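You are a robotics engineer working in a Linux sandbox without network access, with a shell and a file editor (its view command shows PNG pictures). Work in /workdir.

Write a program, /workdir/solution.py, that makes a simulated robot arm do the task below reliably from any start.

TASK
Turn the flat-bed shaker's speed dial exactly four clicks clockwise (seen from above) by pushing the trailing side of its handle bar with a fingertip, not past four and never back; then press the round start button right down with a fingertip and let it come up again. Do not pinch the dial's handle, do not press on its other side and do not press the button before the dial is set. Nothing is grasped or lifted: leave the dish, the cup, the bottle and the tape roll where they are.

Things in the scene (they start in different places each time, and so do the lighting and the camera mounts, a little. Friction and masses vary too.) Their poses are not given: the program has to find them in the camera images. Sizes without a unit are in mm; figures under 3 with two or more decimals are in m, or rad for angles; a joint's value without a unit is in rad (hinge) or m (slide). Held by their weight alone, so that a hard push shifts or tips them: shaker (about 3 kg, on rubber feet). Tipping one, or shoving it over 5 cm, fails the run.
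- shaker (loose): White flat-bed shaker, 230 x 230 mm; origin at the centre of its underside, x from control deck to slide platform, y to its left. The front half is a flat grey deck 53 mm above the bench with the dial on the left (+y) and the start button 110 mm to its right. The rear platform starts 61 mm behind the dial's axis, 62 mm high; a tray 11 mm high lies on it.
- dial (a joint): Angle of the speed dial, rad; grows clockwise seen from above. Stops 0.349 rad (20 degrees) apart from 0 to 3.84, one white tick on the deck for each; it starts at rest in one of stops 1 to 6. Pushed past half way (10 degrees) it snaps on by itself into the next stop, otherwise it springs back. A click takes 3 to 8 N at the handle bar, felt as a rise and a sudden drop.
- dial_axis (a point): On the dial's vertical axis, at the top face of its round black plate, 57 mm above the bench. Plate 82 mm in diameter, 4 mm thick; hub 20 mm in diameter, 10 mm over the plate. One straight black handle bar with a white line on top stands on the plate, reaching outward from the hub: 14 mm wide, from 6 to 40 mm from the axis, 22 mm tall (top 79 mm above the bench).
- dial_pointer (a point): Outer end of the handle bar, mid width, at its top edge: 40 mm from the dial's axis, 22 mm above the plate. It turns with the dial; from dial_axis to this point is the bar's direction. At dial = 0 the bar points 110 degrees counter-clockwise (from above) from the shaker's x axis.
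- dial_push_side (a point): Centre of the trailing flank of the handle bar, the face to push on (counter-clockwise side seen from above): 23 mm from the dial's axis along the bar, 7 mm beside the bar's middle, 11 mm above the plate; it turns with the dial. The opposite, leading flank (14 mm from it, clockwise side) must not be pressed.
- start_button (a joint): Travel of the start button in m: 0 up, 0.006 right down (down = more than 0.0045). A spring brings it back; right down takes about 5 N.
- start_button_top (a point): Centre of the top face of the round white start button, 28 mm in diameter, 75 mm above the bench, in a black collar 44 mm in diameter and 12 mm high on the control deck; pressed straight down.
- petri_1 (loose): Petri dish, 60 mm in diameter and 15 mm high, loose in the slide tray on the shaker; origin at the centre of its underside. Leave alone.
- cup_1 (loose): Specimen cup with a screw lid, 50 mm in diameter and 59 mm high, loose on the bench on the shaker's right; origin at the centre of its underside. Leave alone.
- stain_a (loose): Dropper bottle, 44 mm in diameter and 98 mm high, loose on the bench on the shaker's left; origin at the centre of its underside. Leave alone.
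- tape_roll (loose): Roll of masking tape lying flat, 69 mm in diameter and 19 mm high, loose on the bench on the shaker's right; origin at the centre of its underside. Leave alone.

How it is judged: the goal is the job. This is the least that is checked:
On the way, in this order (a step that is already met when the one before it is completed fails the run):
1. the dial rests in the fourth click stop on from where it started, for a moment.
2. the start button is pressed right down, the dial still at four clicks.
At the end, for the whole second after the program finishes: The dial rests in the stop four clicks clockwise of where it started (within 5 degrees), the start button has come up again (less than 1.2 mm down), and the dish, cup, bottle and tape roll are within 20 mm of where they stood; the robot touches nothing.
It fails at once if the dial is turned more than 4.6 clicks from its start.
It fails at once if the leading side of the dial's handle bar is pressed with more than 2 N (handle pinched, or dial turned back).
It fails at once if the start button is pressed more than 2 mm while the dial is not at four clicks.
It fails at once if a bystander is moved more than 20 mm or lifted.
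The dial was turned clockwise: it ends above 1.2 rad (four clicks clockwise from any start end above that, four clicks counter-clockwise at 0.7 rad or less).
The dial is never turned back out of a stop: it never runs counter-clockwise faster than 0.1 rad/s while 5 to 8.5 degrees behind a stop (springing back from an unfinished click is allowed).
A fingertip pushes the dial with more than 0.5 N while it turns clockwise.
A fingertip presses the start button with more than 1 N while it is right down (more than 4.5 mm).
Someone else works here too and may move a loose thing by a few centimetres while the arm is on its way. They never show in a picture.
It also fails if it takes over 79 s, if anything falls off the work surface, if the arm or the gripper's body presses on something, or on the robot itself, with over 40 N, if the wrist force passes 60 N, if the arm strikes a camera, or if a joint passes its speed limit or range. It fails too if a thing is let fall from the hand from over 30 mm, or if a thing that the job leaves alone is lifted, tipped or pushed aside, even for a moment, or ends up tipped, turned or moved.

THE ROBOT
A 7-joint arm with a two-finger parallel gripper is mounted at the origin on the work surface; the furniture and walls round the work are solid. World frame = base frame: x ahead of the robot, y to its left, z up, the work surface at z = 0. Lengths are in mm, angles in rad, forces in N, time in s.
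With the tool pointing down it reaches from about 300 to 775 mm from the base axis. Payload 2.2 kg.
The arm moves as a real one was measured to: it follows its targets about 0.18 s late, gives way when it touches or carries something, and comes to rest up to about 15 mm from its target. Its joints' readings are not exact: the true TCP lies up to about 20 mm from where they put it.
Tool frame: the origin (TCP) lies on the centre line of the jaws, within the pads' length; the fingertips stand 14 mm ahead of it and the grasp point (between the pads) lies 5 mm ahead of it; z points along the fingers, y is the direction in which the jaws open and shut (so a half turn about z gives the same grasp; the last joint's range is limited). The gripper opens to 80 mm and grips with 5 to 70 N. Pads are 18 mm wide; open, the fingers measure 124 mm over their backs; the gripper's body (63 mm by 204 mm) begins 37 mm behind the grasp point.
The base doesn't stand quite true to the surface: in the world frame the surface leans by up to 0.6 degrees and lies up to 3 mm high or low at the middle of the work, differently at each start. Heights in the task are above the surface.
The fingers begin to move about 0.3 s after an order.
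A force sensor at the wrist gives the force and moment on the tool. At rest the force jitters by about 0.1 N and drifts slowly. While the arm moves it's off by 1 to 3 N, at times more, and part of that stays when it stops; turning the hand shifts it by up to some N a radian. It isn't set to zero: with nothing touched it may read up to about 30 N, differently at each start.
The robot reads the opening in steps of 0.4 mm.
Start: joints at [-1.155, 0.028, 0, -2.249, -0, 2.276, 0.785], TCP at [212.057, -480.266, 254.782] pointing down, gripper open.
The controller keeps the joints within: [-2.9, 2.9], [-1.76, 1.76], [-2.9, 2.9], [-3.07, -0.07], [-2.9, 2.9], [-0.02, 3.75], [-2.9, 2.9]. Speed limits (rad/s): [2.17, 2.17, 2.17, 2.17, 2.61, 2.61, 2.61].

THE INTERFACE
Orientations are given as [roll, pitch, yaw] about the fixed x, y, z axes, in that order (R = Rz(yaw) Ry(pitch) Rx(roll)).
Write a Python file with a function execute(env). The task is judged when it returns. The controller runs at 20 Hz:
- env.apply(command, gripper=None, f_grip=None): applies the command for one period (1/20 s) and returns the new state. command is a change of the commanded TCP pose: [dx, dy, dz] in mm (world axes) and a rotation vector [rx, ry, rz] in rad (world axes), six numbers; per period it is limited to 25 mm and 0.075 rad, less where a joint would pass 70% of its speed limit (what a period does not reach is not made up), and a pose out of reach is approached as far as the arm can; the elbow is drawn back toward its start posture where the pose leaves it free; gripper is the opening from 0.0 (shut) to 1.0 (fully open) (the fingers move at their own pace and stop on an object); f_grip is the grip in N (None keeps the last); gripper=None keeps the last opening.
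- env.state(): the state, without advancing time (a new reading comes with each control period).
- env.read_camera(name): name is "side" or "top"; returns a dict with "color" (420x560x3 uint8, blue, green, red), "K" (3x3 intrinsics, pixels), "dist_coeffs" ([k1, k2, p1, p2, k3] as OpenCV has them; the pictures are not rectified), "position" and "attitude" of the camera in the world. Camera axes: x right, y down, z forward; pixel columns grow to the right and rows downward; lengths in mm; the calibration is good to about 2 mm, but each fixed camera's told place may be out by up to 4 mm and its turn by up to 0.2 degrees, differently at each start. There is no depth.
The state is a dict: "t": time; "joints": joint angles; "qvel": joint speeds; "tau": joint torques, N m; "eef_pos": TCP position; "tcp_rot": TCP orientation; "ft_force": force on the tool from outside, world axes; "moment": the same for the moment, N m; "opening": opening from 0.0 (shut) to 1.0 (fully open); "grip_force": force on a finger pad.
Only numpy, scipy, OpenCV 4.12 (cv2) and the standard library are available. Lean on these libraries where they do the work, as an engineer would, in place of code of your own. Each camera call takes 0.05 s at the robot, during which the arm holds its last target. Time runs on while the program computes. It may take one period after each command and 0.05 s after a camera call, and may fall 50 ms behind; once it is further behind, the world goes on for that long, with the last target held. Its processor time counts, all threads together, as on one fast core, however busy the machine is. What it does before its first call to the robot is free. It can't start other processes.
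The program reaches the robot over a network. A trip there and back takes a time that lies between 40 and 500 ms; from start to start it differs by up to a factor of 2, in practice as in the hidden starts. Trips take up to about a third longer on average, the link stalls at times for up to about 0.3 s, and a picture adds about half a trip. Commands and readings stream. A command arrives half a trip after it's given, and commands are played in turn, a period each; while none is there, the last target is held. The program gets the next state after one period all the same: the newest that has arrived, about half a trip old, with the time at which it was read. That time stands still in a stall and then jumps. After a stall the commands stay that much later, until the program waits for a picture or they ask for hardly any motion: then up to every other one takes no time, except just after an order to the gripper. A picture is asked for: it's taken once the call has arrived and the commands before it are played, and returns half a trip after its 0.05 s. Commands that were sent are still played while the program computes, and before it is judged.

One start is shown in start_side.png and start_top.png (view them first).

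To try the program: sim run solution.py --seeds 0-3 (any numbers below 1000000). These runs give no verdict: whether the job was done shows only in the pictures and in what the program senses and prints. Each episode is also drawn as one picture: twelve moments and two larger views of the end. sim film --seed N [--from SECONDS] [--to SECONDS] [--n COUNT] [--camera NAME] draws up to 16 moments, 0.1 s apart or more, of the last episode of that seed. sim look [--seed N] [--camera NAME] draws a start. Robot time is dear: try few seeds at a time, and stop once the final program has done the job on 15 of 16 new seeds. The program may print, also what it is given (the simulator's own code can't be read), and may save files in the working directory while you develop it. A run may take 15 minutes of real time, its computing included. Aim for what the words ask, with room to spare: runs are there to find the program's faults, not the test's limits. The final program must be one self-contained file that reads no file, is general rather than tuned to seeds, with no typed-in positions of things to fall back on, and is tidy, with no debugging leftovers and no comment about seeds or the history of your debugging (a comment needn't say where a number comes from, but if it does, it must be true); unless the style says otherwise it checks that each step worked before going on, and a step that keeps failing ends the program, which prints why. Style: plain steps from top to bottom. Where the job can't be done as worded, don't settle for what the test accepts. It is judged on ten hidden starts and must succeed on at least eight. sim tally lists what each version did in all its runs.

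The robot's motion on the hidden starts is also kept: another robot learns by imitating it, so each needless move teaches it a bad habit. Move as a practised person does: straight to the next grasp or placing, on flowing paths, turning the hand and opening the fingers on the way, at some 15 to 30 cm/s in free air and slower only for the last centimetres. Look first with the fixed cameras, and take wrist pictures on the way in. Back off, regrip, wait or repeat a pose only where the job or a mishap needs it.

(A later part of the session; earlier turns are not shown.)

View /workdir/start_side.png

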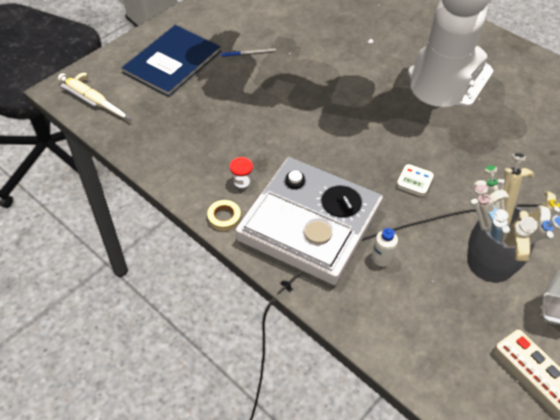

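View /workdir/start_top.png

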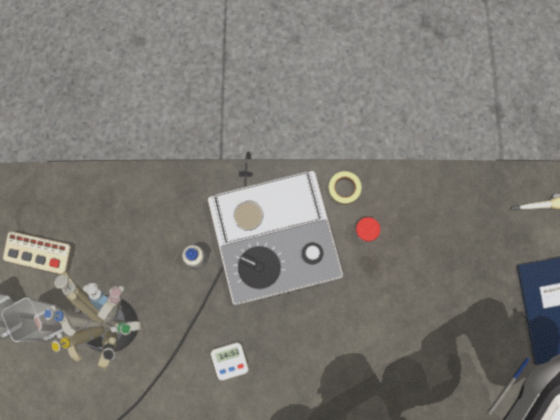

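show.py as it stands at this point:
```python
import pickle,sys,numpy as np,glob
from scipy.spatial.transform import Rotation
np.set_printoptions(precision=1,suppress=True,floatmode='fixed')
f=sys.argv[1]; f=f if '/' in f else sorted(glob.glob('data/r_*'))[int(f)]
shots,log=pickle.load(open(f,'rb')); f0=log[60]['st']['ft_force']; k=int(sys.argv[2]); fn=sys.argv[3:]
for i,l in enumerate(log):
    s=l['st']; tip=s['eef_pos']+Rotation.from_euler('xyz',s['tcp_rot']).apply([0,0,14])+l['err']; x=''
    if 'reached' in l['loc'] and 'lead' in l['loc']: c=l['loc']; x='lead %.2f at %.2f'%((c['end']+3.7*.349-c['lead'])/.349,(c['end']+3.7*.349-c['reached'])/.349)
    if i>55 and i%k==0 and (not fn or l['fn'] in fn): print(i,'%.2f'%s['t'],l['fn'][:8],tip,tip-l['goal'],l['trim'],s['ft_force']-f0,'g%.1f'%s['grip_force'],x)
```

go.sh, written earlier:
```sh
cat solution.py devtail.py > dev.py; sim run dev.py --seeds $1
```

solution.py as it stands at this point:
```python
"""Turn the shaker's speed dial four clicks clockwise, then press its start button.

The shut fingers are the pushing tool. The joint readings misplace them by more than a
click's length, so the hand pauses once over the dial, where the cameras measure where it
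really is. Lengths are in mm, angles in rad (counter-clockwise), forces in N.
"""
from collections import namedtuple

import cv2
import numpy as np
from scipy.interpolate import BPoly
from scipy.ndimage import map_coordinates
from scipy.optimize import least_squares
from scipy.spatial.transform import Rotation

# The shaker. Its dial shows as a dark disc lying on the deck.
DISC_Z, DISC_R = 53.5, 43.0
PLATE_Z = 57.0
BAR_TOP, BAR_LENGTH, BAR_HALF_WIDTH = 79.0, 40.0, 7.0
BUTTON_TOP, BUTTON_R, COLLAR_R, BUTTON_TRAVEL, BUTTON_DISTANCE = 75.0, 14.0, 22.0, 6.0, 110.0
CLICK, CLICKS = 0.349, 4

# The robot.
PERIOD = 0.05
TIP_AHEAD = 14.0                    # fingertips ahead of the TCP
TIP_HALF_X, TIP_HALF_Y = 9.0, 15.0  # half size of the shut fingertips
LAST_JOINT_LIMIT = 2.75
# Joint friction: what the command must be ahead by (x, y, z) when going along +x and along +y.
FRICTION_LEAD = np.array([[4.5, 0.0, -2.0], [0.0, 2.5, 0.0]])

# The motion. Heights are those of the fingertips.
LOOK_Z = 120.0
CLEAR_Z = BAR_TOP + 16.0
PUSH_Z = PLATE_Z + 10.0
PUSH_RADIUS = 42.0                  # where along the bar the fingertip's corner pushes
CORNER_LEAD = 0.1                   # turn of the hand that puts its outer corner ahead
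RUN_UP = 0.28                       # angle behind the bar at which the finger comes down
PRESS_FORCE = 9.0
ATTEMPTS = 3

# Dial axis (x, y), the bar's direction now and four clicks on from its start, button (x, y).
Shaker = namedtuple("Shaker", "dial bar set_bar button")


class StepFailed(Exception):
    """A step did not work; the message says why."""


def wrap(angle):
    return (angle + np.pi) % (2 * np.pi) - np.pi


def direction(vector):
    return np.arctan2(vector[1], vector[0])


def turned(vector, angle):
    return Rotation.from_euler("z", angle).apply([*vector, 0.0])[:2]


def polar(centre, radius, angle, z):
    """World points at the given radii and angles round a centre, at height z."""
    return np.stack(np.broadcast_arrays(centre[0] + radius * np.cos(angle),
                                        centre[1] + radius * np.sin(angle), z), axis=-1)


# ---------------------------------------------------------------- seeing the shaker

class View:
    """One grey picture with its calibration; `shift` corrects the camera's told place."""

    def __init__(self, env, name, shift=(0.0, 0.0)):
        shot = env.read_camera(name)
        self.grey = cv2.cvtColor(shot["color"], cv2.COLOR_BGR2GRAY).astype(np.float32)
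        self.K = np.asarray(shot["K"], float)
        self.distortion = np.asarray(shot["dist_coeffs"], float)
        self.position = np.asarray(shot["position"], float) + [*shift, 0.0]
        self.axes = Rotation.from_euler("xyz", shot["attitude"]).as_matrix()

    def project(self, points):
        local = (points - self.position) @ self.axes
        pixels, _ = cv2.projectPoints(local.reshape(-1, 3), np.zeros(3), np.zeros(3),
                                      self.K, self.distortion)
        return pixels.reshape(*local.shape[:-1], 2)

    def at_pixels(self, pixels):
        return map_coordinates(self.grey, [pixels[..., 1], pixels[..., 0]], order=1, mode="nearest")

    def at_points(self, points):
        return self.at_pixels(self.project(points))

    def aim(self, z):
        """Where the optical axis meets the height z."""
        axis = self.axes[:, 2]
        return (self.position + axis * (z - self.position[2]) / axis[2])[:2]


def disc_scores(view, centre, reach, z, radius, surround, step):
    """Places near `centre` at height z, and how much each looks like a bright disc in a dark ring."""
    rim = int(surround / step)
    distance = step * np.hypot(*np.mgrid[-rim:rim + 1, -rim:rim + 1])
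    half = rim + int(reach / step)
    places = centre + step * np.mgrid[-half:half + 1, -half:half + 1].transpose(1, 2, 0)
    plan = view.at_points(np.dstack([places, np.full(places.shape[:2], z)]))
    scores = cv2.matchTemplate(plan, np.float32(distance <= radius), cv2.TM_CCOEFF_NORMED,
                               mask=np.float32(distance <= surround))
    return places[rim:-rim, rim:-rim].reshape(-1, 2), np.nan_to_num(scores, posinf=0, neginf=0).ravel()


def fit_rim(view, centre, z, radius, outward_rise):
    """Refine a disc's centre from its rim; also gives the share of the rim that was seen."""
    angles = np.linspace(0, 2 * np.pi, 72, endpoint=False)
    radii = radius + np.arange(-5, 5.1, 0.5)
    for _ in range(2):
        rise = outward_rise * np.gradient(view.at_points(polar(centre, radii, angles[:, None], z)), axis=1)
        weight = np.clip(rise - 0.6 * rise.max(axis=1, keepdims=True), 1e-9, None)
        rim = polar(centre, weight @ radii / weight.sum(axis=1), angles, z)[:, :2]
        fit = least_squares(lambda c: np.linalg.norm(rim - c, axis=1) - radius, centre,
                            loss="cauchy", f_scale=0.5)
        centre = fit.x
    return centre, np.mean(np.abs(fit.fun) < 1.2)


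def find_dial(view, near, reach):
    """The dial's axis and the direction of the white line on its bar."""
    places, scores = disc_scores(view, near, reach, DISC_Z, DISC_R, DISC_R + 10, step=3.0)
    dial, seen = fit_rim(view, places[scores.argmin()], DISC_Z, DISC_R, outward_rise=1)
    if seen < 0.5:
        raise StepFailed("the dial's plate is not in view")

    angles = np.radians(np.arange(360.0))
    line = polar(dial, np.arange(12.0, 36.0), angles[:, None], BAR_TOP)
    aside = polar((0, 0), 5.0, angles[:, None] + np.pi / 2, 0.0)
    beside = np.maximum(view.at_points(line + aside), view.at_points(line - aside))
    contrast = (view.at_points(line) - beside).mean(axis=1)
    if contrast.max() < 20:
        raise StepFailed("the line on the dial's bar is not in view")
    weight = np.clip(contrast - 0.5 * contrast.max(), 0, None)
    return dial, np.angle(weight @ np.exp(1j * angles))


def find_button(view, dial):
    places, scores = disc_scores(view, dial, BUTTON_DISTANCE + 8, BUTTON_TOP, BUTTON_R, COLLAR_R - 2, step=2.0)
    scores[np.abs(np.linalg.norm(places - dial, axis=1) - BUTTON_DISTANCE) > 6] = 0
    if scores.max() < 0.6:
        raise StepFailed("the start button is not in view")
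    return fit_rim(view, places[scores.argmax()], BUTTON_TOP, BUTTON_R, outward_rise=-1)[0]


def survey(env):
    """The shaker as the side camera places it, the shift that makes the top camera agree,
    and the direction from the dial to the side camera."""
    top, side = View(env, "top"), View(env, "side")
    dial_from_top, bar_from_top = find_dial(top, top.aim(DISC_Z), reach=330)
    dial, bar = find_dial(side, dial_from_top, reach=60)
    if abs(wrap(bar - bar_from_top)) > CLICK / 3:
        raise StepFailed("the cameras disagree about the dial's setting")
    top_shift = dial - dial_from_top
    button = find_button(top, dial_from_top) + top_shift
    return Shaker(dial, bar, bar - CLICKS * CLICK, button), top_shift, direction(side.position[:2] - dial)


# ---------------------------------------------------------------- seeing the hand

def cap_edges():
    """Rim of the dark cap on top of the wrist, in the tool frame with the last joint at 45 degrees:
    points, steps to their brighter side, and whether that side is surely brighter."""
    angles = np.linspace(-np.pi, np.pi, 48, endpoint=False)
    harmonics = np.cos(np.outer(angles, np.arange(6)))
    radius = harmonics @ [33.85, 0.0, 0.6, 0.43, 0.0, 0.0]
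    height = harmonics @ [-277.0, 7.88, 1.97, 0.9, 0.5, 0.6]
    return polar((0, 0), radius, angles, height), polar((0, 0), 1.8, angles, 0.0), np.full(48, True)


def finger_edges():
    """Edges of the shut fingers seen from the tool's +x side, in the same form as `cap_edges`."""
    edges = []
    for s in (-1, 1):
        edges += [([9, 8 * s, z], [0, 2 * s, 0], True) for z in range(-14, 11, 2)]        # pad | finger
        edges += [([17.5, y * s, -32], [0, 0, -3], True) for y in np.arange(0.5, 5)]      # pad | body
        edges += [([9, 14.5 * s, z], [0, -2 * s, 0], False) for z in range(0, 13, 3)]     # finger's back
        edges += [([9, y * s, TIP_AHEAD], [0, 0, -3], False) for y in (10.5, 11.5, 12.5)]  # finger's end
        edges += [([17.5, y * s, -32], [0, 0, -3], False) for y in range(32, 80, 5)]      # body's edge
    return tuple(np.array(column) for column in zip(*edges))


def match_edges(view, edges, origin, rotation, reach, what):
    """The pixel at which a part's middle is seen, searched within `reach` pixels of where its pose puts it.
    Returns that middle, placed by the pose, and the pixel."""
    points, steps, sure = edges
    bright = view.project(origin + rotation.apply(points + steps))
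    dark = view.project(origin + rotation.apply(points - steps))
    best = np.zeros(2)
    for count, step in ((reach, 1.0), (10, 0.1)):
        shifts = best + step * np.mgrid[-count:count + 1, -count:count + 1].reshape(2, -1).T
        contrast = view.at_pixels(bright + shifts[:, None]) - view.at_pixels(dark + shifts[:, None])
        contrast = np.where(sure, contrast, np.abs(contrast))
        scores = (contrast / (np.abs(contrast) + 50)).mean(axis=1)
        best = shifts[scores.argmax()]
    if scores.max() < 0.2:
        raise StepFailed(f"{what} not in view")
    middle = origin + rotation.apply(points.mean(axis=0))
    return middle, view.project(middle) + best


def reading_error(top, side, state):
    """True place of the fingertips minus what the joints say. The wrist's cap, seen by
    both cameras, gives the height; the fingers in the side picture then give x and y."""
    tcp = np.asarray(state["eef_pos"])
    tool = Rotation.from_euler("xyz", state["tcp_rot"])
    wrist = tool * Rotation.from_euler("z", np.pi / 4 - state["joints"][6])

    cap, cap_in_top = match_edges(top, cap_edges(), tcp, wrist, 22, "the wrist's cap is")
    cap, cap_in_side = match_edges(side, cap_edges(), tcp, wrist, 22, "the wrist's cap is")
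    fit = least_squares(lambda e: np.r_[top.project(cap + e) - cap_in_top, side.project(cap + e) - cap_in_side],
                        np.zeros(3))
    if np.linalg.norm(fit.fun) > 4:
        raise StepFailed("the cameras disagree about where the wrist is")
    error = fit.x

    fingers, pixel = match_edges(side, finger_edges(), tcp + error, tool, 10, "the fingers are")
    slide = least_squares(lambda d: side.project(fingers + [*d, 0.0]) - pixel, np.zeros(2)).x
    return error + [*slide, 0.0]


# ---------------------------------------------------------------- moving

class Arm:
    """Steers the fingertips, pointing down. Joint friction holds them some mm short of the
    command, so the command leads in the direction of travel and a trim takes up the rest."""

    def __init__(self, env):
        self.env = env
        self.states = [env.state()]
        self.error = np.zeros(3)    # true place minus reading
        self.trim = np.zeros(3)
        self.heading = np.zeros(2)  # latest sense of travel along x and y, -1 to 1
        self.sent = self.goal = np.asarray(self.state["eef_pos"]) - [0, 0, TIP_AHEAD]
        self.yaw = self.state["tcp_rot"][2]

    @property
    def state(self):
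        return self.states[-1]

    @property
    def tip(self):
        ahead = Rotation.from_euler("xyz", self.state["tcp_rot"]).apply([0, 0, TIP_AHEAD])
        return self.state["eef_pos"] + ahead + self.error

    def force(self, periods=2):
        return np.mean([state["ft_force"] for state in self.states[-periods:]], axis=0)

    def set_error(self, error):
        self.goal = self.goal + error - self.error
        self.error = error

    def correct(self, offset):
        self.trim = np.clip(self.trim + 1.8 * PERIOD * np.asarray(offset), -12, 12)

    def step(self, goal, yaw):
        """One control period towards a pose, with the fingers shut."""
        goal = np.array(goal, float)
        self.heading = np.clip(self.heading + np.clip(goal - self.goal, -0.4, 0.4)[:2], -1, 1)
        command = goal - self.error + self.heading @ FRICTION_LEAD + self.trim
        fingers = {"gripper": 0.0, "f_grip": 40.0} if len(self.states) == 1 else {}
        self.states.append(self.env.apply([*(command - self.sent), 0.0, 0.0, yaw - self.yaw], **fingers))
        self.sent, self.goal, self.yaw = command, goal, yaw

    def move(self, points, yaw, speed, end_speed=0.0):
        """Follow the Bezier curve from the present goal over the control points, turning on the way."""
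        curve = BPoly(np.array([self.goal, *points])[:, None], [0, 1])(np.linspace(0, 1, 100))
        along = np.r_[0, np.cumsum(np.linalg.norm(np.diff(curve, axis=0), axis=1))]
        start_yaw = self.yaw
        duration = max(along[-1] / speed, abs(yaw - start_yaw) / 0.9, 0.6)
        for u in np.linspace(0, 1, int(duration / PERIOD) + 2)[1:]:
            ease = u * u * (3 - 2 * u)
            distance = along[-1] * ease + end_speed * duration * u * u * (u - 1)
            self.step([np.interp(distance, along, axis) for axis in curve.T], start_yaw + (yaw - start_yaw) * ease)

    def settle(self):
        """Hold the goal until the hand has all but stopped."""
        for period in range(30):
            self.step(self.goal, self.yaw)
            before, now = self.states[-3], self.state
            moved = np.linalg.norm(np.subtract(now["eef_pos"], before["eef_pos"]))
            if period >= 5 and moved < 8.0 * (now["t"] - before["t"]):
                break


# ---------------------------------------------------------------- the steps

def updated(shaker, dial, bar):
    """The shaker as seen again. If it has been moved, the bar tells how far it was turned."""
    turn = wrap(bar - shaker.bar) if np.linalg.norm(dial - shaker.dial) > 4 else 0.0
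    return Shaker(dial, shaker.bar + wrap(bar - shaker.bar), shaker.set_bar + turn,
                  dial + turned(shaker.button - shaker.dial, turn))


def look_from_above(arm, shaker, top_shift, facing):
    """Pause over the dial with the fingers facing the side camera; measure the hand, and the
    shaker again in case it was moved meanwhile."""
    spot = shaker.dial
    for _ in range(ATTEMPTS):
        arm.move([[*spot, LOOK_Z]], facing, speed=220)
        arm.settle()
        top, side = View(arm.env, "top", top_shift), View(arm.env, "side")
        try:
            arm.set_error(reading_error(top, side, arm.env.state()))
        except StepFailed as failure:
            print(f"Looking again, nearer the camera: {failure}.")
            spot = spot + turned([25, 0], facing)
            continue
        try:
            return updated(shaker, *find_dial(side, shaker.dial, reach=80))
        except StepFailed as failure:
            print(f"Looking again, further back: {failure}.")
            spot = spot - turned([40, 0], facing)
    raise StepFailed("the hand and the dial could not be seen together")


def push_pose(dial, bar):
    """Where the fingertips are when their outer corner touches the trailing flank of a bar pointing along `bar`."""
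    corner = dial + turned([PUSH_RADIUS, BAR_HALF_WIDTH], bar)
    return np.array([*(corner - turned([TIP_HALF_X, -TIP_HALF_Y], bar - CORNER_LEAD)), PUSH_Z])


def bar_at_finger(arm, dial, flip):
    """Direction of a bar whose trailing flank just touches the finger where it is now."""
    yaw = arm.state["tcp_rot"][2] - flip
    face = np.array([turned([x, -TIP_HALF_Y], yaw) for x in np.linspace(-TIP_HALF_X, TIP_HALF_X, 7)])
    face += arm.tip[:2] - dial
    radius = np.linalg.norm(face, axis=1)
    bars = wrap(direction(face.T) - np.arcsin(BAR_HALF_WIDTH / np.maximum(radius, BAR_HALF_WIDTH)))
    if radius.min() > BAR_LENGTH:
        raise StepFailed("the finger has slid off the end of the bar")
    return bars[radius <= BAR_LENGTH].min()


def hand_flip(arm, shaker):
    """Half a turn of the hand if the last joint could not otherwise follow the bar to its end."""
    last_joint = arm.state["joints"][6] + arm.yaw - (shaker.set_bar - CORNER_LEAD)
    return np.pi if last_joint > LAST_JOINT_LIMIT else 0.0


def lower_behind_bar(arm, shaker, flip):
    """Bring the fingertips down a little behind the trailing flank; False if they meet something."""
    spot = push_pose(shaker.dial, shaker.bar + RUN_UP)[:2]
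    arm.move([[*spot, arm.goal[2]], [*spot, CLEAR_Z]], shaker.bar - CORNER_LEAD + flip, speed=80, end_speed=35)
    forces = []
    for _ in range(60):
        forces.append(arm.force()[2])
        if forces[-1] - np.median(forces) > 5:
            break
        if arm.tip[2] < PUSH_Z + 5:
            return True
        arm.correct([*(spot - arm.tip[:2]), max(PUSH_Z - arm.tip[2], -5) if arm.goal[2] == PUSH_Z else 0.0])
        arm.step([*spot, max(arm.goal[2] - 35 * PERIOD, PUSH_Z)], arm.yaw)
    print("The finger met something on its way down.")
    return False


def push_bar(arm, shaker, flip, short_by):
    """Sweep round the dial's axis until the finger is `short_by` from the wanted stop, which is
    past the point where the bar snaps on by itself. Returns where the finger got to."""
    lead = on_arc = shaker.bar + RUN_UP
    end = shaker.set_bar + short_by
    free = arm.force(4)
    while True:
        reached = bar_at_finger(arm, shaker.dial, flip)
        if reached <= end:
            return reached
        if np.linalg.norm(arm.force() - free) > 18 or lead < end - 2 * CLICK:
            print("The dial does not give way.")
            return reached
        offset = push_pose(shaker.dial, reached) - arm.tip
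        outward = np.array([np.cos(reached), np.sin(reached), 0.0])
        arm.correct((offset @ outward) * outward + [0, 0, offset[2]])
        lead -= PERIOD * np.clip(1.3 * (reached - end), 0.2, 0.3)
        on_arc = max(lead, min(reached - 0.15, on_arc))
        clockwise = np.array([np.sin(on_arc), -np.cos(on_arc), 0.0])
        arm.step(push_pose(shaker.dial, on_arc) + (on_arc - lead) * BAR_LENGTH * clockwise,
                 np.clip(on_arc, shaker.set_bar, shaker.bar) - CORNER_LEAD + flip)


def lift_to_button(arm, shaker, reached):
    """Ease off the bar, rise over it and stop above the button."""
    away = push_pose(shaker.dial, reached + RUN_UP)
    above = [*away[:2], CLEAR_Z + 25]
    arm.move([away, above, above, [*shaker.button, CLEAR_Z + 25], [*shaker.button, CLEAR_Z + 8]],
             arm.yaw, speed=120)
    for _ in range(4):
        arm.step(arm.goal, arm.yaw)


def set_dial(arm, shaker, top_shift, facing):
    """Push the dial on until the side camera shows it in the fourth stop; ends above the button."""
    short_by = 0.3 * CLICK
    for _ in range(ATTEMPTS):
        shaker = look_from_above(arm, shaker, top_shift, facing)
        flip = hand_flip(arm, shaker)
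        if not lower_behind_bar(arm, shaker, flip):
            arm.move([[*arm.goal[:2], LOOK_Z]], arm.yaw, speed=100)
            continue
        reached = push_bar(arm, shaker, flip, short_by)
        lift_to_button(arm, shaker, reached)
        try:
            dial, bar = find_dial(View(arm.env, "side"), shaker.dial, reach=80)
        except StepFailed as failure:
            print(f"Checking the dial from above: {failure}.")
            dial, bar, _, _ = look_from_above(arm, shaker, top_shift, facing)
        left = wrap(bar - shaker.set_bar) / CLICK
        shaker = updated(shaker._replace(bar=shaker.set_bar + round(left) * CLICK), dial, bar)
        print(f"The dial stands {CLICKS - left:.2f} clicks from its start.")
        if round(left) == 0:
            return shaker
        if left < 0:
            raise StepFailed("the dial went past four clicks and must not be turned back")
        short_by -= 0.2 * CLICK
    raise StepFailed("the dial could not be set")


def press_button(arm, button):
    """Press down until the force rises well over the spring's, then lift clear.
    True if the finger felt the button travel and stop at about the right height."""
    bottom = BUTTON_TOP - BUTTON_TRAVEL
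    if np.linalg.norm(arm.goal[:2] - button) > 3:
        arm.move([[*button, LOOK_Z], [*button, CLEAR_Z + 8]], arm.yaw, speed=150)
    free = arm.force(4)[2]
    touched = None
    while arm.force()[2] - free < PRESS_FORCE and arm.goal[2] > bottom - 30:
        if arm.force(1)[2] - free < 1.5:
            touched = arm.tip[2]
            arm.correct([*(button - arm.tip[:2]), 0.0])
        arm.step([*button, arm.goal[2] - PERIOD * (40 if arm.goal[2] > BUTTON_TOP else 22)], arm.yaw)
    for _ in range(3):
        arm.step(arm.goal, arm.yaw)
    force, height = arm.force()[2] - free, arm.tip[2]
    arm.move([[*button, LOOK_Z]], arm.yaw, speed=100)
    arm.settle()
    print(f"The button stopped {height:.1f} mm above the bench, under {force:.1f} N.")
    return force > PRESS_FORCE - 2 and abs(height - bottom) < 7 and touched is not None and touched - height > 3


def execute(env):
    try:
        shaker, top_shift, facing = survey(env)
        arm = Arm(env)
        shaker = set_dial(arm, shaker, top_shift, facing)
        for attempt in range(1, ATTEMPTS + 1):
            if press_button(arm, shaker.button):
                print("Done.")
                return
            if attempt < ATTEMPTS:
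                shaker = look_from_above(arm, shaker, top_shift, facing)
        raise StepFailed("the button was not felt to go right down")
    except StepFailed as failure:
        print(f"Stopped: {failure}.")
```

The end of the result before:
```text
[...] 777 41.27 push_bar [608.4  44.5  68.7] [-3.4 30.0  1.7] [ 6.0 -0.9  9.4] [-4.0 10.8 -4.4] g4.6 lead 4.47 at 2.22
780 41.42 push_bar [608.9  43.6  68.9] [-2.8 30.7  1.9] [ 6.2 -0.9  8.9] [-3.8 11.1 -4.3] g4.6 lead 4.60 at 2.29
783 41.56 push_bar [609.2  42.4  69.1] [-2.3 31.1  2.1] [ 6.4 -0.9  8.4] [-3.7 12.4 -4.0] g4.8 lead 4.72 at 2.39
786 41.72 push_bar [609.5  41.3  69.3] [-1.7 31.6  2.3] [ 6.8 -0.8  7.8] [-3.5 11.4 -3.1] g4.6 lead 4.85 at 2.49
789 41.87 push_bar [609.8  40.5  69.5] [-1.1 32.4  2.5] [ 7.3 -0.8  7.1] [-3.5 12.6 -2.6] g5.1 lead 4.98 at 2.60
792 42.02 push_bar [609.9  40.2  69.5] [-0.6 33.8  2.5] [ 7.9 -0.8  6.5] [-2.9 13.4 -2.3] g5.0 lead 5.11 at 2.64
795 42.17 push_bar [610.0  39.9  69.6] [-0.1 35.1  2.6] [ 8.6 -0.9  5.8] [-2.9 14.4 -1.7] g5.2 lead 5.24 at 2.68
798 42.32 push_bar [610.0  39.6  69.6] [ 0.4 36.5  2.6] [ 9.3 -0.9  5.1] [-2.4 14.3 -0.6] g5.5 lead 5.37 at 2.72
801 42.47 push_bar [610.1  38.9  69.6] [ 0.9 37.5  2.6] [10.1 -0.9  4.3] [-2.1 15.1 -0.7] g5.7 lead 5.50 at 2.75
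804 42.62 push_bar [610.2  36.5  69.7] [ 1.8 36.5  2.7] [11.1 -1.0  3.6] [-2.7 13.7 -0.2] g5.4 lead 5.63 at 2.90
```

```bash
cd /workdir; python3 - <<'E'
s=open('solution.py').read()
def rep(a,b):
    global s
    assert a in s,a
    s=s.replace(a,b)
rep("""# Joint friction: what the command must be ahead by (x, y, z) when going along +x and along +y.
FRICTION_LEAD = np.array([[4.5, 0.0, -2.0], [0.0, 2.5, 0.0]])""",
"""# Joint friction: what the command must lead by (x, y, z) when the arm reaches out or down, and when it swings left.
FRICTION_LEAD = np.array([[6.0, 0.0, -2.5], [0.0, 2.5, 0.0]])""")
rep("# latest sense of travel along x and y, -1 to 1","# latest sense of reaching and of swinging, -1 to 1")
rep("""        self.heading = np.clip(self.heading + np.clip(goal - self.goal, -0.4, 0.4)[:2], -1, 1)
""","""        dx, dy, dz = goal - self.goal
        self.heading = np.clip(self.heading + np.clip([dx - dz, dy], -0.4, 0.4), -1, 1)
""")
rep("def step(self, goal, yaw):\n        \"\"\"One control period towards a pose, with the fingers shut.\"\"\"",
    "def step(self, goal, yaw, bear_down=0.0):\n        \"\"\"One control period towards a pose, with the fingers shut; `bear_down` lowers the command.\"\"\"")
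rep("FRICTION_LEAD + self.trim\n","FRICTION_LEAD + self.trim - [0, 0, bear_down]\n")
rep("PUSH_Z = PLATE_Z + 10.0","PUSH_Z = PLATE_Z + 11.0")
rep("PUSH_Z + 5:","PUSH_Z + 7:")
rep("TIP_HALF_X, 7)","TIP_HALF_X, 19)")
rep("PRESS_FORCE = 9.0\n","""STIFF_FORCE = 7.0                   # more than a click takes at the end of the bar
PRESS_FORCE = 9.0                   # well over the button's spring
MAX_FORCE = 26.0
""")
a=s.index("def push_bar"); b=s.index("def lift_to_button")
s=s[:a]+'''def push_bar(arm, shaker, flip, short_by):
    """Sweep round the dial's axis until the finger is `short_by` from the wanted stop, which is
    past the point where the bar snaps on by itself. Returns where the finger got to.

    A dial that sticks can take more force than the shaker's feet hold, so while it resists the
    finger also bears down, which keeps the shaker in place."""
    lead = on_arc = shaker.bar + RUN_UP
    end = shaker.set_bar + short_by
    free = arm.force(4)
    bear_down = 0.0
    while True:
        reached = bar_at_finger(arm, shaker.dial, flip)
        if reached <= end:
            return reached
        resistance = (arm.force() - free)[:2] @ turned([0, 1], reached)
        if resistance < STIFF_FORCE:
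            bear_down, stuck_at = 0.0, reached
            speed = np.clip(1.3 * (reached - end), 0.2, 0.45)
        else:
            bear_down = min(bear_down + 16 * PERIOD, 35.0)
            speed = 0.25
        if resistance > MAX_FORCE or stuck_at - reached > 1.5 * CLICK or lead < end - 1.5 * CLICK:
            print(f"The dial does not give way to {resistance:.0f} N.")
            return reached
        if resistance < 3:
            offset = push_pose(shaker.dial, reached) - arm.tip
            outward = turned([1, 0], reached)
            arm.correct([*((offset[:2] @ outward) * outward), offset[2]])

        # The command follows the arc while the bar gives, and leads along the tangent while it holds.
        lead -= speed * PERIOD
        on_arc = max(lead, min(reached - 0.2, on_arc))
        ahead = turned([0, (lead - on_arc) * BAR_LENGTH], on_arc)
        arm.step(push_pose(shaker.dial, on_arc) + [*ahead, 0.0],
                 np.clip(on_arc, shaker.set_bar, shaker.bar) - CORNER_LEAD + flip, bear_down)


'''+s[b:]
rep("    lead = on_arc = shaker.bar + RUN_UP\n","    lead = on_arc = stuck_at = shaker.bar + RUN_UP\n")
rep("short_by -= 0.2 * CLICK","short_by -= 0.15 * CLICK")
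a=s.index("def press_button"); b=s.index("def execute")
s=s[:a]+'''def press_button(arm, button):
    """Press until the button has travelled and the force rises at its bottom, then lift clear.
    True if that was felt at about the right height."""
    bottom = BUTTON_TOP - BUTTON_TRAVEL
    if np.linalg.norm(arm.goal[:2] - button) > 3:
        arm.move([[*button, LOOK_Z], [*button, CLEAR_Z + 8]], arm.yaw, speed=150)
    free, pad_free = arm.force(4)[2], arm.state["grip_force"]
    untouched, force, down = arm.tip[2], 0.0, False
    while not down and force < MAX_FORCE and arm.goal[2] > bottom - 45:
        if arm.state["grip_force"] < pad_free + 0.3 and force < 4:
            untouched = arm.tip[2]
            arm.correct([*(button - arm.tip[:2]), 0.0])
        arm.step([*button, arm.goal[2] - PERIOD * (40 if arm.goal[2] > BUTTON_TOP else 22)], arm.yaw)
        force = arm.force()[2] - free
        down = force > PRESS_FORCE and untouched - arm.tip[2] > 0.8 * BUTTON_TRAVEL
    for _ in range(3):
        arm.step(arm.goal, arm.yaw)
    force, height = arm.force()[2] - free, arm.tip[2]
    arm.move([[*button, LOOK_Z]], arm.yaw, speed=100)
    arm.settle()
    print(f"The button went down {untouched - height:.1f} mm under {force:.1f} N, to a height of {height:.1f} mm.")
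    return down and abs(height - bottom) < 7


'''+s[b:]
open('solution.py','w').write(s)
E
sh go.sh 6,11; python3 show.py -2 3 push_bar;  python3 show.py -1 3 push_bar lower_behind_bar press_button
```

```text
seed 6: ran (17.03 s, 0.06 s of it while the program computed)
  peaks (forces smoothed over 0.04 s; joint_speed as a share of its limit): {'wrist_N': 14.79, 'joint_speed': 0.46}
  printed:
      error [-7.4  8.3 -9.5]
      seen: moved [0. 0.] bar 0.0 at [526.  15.] bar -16
      seen: moved [-0.  -0.1] bar -0.0 at [526.  15.] bar -96
    The dial stands 4.00 clicks from its start.
    The button went down 7.2 mm under 11.6 N, to a height of 70.7 mm.
    Done.
    data/r_9224083945.pkl
seed 11: ran (17.68 s)
  peaks (forces smoothed over 0.04 s; joint_speed as a share of its limit): {'wrist_N': 16.92, 'joint_speed': 0.41}
  printed:
      error [-2.6  3.  -4. ]
      seen: moved [0.2 0.1] bar 0.3 at [522.  59.] bar 72
      seen: moved [-0.2 -0.1] bar -1.2 at [522.  59.] bar -9
    The dial stands 4.06 clicks from its start.
    The button went down 6.7 mm under 13.0 N, to a height of 69.8 mm.
    Done.
    data/r_9224088283.pkl
seed 6 drawn, picture: /workdir/pics/film_21_6.png
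seed 11 drawn, picture: /workdir/pics/film_21_11.png
2 run
111 6.39 push_bar [560.4  38.5  68.7] [-1.2  2.3  0.7] [ 2.3 -0.9 -1.9] [ 0.4  0.9 -0.5] g0.0 lead -0.61 at -0.69
114 6.54 push_bar [561.0  37.4  66.4] [-2.0  3.7 -1.6] [ 2.5 -0.9 -1.8] [ 0.0  0.6 -0.5] g0.0 lead -0.42 at -0.67
117 6.69 push_bar [562.5  33.6  66.1] [-1.6  2.4 -1.9] [ 2.7 -0.9 -1.3] [ 0.9  0.6 -0.4] g0.0 lead -0.22 at -0.44
120 6.84 push_bar [564.4  30.1  66.5] [-0.8  1.6 -1.5] [ 2.9 -0.9 -0.8] [ 1.1  0.7 -0.2] g0.0 lead -0.03 at -0.20
123 6.99 push_bar [566.0  28.2  67.0] [ 0.1  2.3 -1.0] [ 2.9 -0.9 -0.5] [ 0.5  0.7 -0.2] g0.0 lead 0.16 at -0.07
126 7.14 push_bar [567.1  26.4  67.2] [ 0.6  3.3 -0.8] [ 2.5 -0.8 -0.2] [-0.0  2.8  0.1] g0.9 lead 0.36 at 0.02
129 7.29 push_bar [567.6  26.1  67.4] [ 0.7  5.8 -0.6] [ 1.9 -0.6 -0.0] [ 0.9  4.3 -0.0] g1.5 lead 0.55 at 0.06
132 7.44 push_bar [568.4  25.8  67.4] [ 2.0  8.0 -0.6] [ 1.9 -0.6 -0.0] [ 1.7  4.8 -0.2] g1.9 lead 0.74 at 0.07
135 7.59 push_bar [569.1  25.4  67.6] [ 3.9 10.0 -0.4] [ 1.9 -0.6 -0.0] [ 2.8  5.3 -1.0] g2.6 lead 0.94 at 0.09
138 7.74 push_bar [569.4  25.1  67.7] [ 5.3 12.1 -0.3] [ 1.9 -0.6 -0.0] [ 4.7  7.0 -1.9] g3.2 lead 1.13 at 0.10
141 7.89 push_bar [569.5  25.0  67.7] [ 6.1 13.3 -0.3] [ 1.9 -0.6 -0.0] [ 4.5  7.9 -2.1] g3.5 lead 1.24 at 0.11
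144 8.04 push_bar [569.5  24.9  67.7] [ 6.9 14.5 -0.3] [ 1.9 -0.6 -0.0] [ 4.8  7.9 -2.5] g3.7 lead 1.35 at 0.12
147 8.19 push_bar [569.6  24.7  67.6] [ 7.7 15.7 -0.4] [ 1.9 -0.6 -0.0] [ 4.7  8.2 -1.0] g4.0 lead 1.45 at 0.13
150 8.34 push_bar [569.7  24.7  67.4] [ 8.4 16.9 -0.6] [ 1.9 -0.6 -0.0] [4.3 8.8 0.5] g4.3 lead 1.56 at 0.13
153 8.49 push_bar [569.8  24.6  67.2] [ 9.3 18.1 -0.8] [ 1.9 -0.6 -0.0] [4.3 9.2 2.1] g4.5 lead 1.67 at 0.14
156 8.64 push_bar [569.8  24.0  66.9] [10.0 18.9 -1.1] [ 1.9 -0.6 -0.0] [3.3 5.2 4.3] g2.4 lead 1.78 at 0.14
159 8.79 push_bar [566.0  12.9  64.1] [ 5.4 10.0 -3.9] [ 1.8 -0.6  0.2] [3.6 3.4 5.5] g3.6 lead 1.94 at 0.67
162 8.94 push_bar [564.2   5.3  62.6] [ 0.8  7.2 -5.4] [ 2.1 -0.8  1.0] [ 0.5  1.0 -1.4] g0.0 lead 2.13 at 1.61
165 9.09 push_bar [564.9  -0.1  63.3] [ 2.7  4.3 -4.7] [ 2.3 -1.2  2.0] [ 2.9  2.9 -1.5] g0.8 lead 2.33 at 2.02
168 9.24 push_bar [565.9  -3.5  64.3] [ 5.1  3.4 -3.7] [ 2.1 -0.8  2.7] [ 3.5  1.2 -2.2] g1.2 lead 2.52 at 1.98
171 9.39 push_bar [566.1  -5.3  64.9] [ 7.6  3.0 -3.1] [ 1.9 -0.5  3.0] [ 3.9  2.7 -2.4] g1.2 lead 2.71 at 2.01
174 9.54 push_bar [566.4  -7.1  66.1] [10.1  2.6 -1.9] [ 1.9 -0.5  3.0] [ 3.5  2.4 -1.3] g1.0 lead 2.91 at 2.06
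177 9.69 push_bar [565.3  -8.9  66.7] [11.2  2.2 -1.3] [ 1.9 -0.5  3.0] [ 3.1  1.8 -1.5] g0.9 lead 3.10 at 2.15
180 9.84 push_bar [562.6 -11.3  67.0] [10.2  1.7 -1.0] [1.4 0.4 3.2] [ 2.4  0.9 -0.4] g0.3 lead 3.29 at 2.37
183 9.99 push_bar [558.8 -14.5  67.2] [ 7.8  1.3 -0.8] [0.9 1.6 3.5] [ 1.3  0.9 -1.0] g0.0 lead 3.49 at 2.73
186 10.14 push_bar [556.7 -16.6  67.7] [ 7.0  1.7 -0.3] [0.6 2.5 3.7] [ 5.0  1.1 -0.7] g1.0 lead 3.63 at 3.06
189 10.29 push_bar [556.6 -18.4  68.0] [8.6 0.0 0.0] [0.6 2.5 3.7] [ 5.3  0.4 -2.1] g1.4 lead 3.76 at 3.03
192 10.44 push_bar [556.4 -19.5  68.0] [10.1 -0.9  0.0] [0.6 2.5 3.7] [ 6.2  0.4 -3.1] g1.8 lead 3.88 at 3.07
195 10.59 push_bar [555.5 -20.1  68.0] [10.8 -1.3  0.0] [0.6 2.5 3.7] [ 5.7 -1.3 -2.1] g1.6 lead 4.00 at 3.11
198 10.74 push_bar [553.0 -20.8  68.2] [ 9.5 -1.0  0.2] [0.6 2.5 3.7] [ 3.8 -1.0 -1.3] g0.9 lead 4.10 at 3.26
201 10.89 push_bar [549.3 -20.7  68.7] [6.6 0.8 0.7] [0.6 3.2 3.6] [2.0 0.1 0.1] g0.0 lead 4.19 at 3.50
84 5.16 lower_be [507.7  89.5 107.9] [ 7.6 -4.5 14.7] [-0.9  0.8  0.0] [-0.9  0.4 -1.0] g0.0 
87 5.31 lower_be [504.5  98.0 103.4] [ 4.4  4.1 15.4] [-2.5  1.1  0.0] [-1.2  0.1 -0.2] g0.0 
90 5.46 lower_be [503.8 100.4  95.8] [ 3.7  6.4 13.1] [-3.7 -0.3  0.0] [-0.8 -0.6 -1.4] g0.0 
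93 5.61 lower_be [503.4  99.7  88.7] [ 3.4  5.7 11.2] [-4.6 -2.0  0.0] [-1.3 -0.6 -0.7] g0.0 
96 5.76 lower_be [503.3  98.1  83.1] [ 3.3  4.2 10.8] [-5.5 -3.4  0.0] [-0.7 -1.5 -0.9] g0.0 
99 5.91 lower_be [503.2  96.4  78.1] [ 3.2  2.5 10.1] [-6.4 -4.3  0.0] [-0.3  0.0 -0.8] g0.0 
102 6.06 push_bar [502.7  95.0  72.9] [1.8 0.5 4.9] [-7.0 -4.6 -1.5] [-0.7 -0.4 -0.7] g0.0 lead -0.75 at -0.49
105 6.21 push_bar [501.8  93.9  68.5] [-1.4 -1.9  0.5] [-6.9 -4.2 -2.4] [-0.9 -0.2 -0.7] g0.0 lead -0.56 at -0.54
108 6.36 push_bar [501.7  93.6  66.3] [-4.1 -3.3 -1.7] [-6.9 -3.6 -2.3] [-0.9 -0.9 -0.9] g0.0 lead -0.37 at -0.56
111 6.51 push_bar [501.6  94.6  65.6] [-6.8 -3.4 -2.4] [-6.8 -3.1 -1.8] [-1.1 -0.2 -1.1] g0.0 lead -0.17 at -0.58
114 6.66 push_bar [501.5  95.8  65.5] [-9.5 -2.6 -2.5] [-6.8 -2.9 -1.1] [-1.2 -0.0 -1.0] g0.0 lead 0.02 at -0.59
117 6.81 push_bar [501.9  96.8  65.6] [-11.7  -0.8  -2.4] [-6.8 -3.0 -0.4] [-0.8  0.1 -1.7] g0.0 lead 0.22 at -0.60
120 6.95 push_bar [504.0  97.0  66.7] [-12.2  -0.4  -1.3] [-6.8 -3.3  0.1] [-0.4 -0.2 -1.1] g0.0 lead 0.41 at -0.51
123 7.11 push_bar [507.0  94.5  68.0] [-11.9  -3.4  -0.0] [-6.8 -3.1  0.4] [-1.3 -0.5 -0.9] g0.0 lead 0.60 at -0.27
126 7.26 push_bar [509.5  92.6  68.4] [-12.2  -6.1   0.4] [-6.4 -1.8  0.3] [-3.0  1.6 -0.1] g1.7 lead 0.80 at 0.02
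129 7.41 push_bar [509.8  94.0  68.2] [-14.3  -3.8   0.2] [-6.2 -1.2  0.3] [-5.1 -1.4  0.7] g1.9 lead 0.99 at 0.08
132 7.56 push_bar [510.1  95.3  68.4] [-16.4  -1.2   0.4] [-6.2 -1.2  0.3] [-6.0 -1.4  1.5] g2.4 lead 1.18 at 0.10
135 7.71 push_bar [510.3  95.5  68.4] [-18.5   0.3   0.4] [-6.2 -1.2  0.3] [-6.9  1.0  1.7] g3.3 lead 1.38 at 0.13
138 7.85 push_bar [510.5  95.6  68.5] [-20.2   1.5   0.5] [-6.2 -1.2  0.3] [-7.7  1.6  1.8] g4.0 lead 1.54 at 0.15
141 8.00 push_bar [510.7  95.7  68.5] [-21.3   2.3   0.5] [-6.2 -1.2  0.3] [-9.2  2.2  2.6] g4.7 lead 1.65 at 0.16
144 8.16 push_bar [510.9  95.8  68.5] [-22.4   3.2   0.5] [-6.2 -1.2  0.3] [-9.9  2.3  4.4] g5.4 lead 1.76 at 0.17
147 8.31 push_bar [511.0  95.9  68.4] [-23.5   4.1   0.4] [-6.2 -1.2  0.3] [-11.1   2.3   6.1] g6.1 lead 1.86 at 0.18
150 8.46 push_bar [511.2  95.9  68.3] [-24.6   4.9   0.3] [-6.2 -1.2  0.3] [-12.8   2.6   7.7] g6.8 lead 1.97 at 0.20
153 8.61 push_bar [511.3  95.9  68.2] [-25.7   5.7   0.2] [-6.2 -1.2  0.3] [-14.0   2.9   9.3] g7.5 lead 2.08 at 0.21
156 8.76 push_bar [518.9  93.2  67.2] [-19.5   3.3  -0.8] [-6.2 -1.2  0.3] [-1.1  0.2 -0.2] g0.0 lead 2.21 at 0.51
159 8.91 push_bar [526.6  89.5  63.8] [-17.1  -3.8  -4.2] [-4.1  0.8  0.8] [-9.6  4.3 12.9] g7.0 lead 2.41 at 1.76
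162 9.06 push_bar [528.3  91.0  64.7] [-17.8  -1.3  -3.3] [-4.1  0.8  0.8] [-3.9  0.1 -1.8] g1.0 lead 2.57 at 2.04
165 9.21 push_bar [534.2  93.2  66.6] [-12.9   3.4  -1.4] [-1.9  2.2  1.5] [-1.5 -1.3 -0.2] g0.9 lead 2.77 at 1.97
168 9.35 push_bar [536.6  93.6  66.9] [-11.6   6.2  -1.1] [-1.1  2.7  1.7] [-5.3  1.8 -0.8] g2.1 lead 2.96 at 2.02
171 9.51 push_bar [537.8  92.8  67.0] [-11.6   7.8  -1.0] [-1.1  2.7  1.7] [-4.4  1.0 -1.9] g1.5 lead 3.15 at 2.08
174 9.65 push_bar [541.2  89.9  67.4] [-11.0   6.1  -0.6] [-0.2  3.1  1.9] [-0.6 -0.2 -1.3] g0.1 lead 3.35 at 2.49
177 9.81 push_bar [545.5  86.9  68.4] [-10.0   3.9   0.4] [1.6 3.5 1.9] [-3.2  0.8 -0.2] g1.2 lead 3.49 at 3.19
180 9.96 push_bar [547.8  86.7  68.5] [-8.6  5.1  0.5] [2.6 3.7 1.8] [-4.2  1.7 -0.2] g1.5 lead 3.60 at 3.15
183 10.11 push_bar [550.9  86.8  68.6] [-6.1  6.6  0.6] [3.4 3.8 1.6] [-3.5  1.9  0.0] g1.5 lead 3.71 at 3.10
186 10.26 push_bar [552.4  86.8  68.5] [-4.5  8.3  0.5] [3.5 3.8 1.5] [-4.5  2.0  0.3] g1.8 lead 3.83 at 3.08
189 10.40 push_bar [553.1  86.9  68.4] [-3.8 10.0  0.4] [3.5 3.8 1.5] [-5.1  2.3 -0.0] g1.9 lead 3.95 at 3.09
192 10.56 push_bar [553.2  86.8  68.4] [-3.7 11.6  0.4] [3.5 3.8 1.5] [-4.5  2.5 -0.3] g2.0 lead 4.07 at 3.10
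195 10.70 push_bar [553.2  86.9  68.4] [-3.6 13.2  0.4] [3.5 3.8 1.5] [-4.5  2.6 -0.2] g2.1 lead 4.19 at 3.11
198 10.85 push_bar [553.3  86.5  68.5] [-3.5 14.5  0.5] [3.5 3.8 1.5] [-4.0  1.8 -0.6] g1.7 lead 4.30 at 3.12
201 11.01 push_bar [554.5  83.2  68.6] [-3.1 12.3  0.6] [3.4 3.8 1.4] [-2.3  0.8 -1.7] g0.8 lead 4.40 at 3.26
240 13.21 press_bu [493.8 -40.0 105.3] [7.8 4.6 6.3] [2.2 3.0 1.2] [-0.9 -0.9 -0.9] g0.0 
243 13.36 press_bu [493.9 -39.9 105.2] [ 8.0  4.7 12.2] [0.1 1.7 1.2] [-0.9 -0.8 -0.9] g0.0 
246 13.51 press_bu [494.2 -40.6 102.1] [ 8.2  4.0 15.1] [-2.1  0.5  1.2] [-1.2 -1.7 -0.2] g0.0 
249 13.66 press_bu [493.7 -42.2  95.7] [ 7.7  2.4 14.7] [-4.3 -0.5  1.2] [-0.7 -1.9 -0.8] g0.0 
252 13.81 press_bu [492.2 -43.9  88.6] [ 6.2  0.7 13.6] [-6.2 -1.0  1.2] [-1.7 -0.8 -0.3] g0.0 
255 13.96 press_bu [490.2 -45.0  82.1] [ 4.3 -0.4 10.4] [-7.7 -1.0  1.2] [-0.5 -1.1 -1.2] g0.0 
258 14.11 press_bu [488.3 -45.4  76.5] [ 2.3 -0.8  8.1] [-8.7 -0.9  1.2] [-1.1 -0.9 -0.7] g0.0 
261 14.25 press_bu [488.3 -45.5  74.2] [ 2.3 -0.9  9.1] [-8.9 -0.8  1.2] [-0.7 -0.8  1.7] g1.2 
264 14.41 press_bu [488.2 -45.4  73.5] [ 2.3 -0.8 11.7] [-8.9 -0.8  1.2] [-1.0 -1.2  2.2] g1.4 
267 14.56 press_bu [488.2 -45.5  71.9] [ 2.3 -0.8 13.4] [-8.9 -0.8  1.2] [-0.7 -2.1  3.1] g1.9 
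270 14.71 press_bu [488.3 -45.5  69.9] [ 2.3 -0.9 14.7] [-8.9 -0.8  1.2] [-2.4 -1.0  8.6] g4.8 
273 14.86 press_bu [488.3 -45.5  69.7] [ 2.4 -0.9 15.6] [-8.9 -0.8  1.2] [-4.3 -0.8 11.4] g5.9
```

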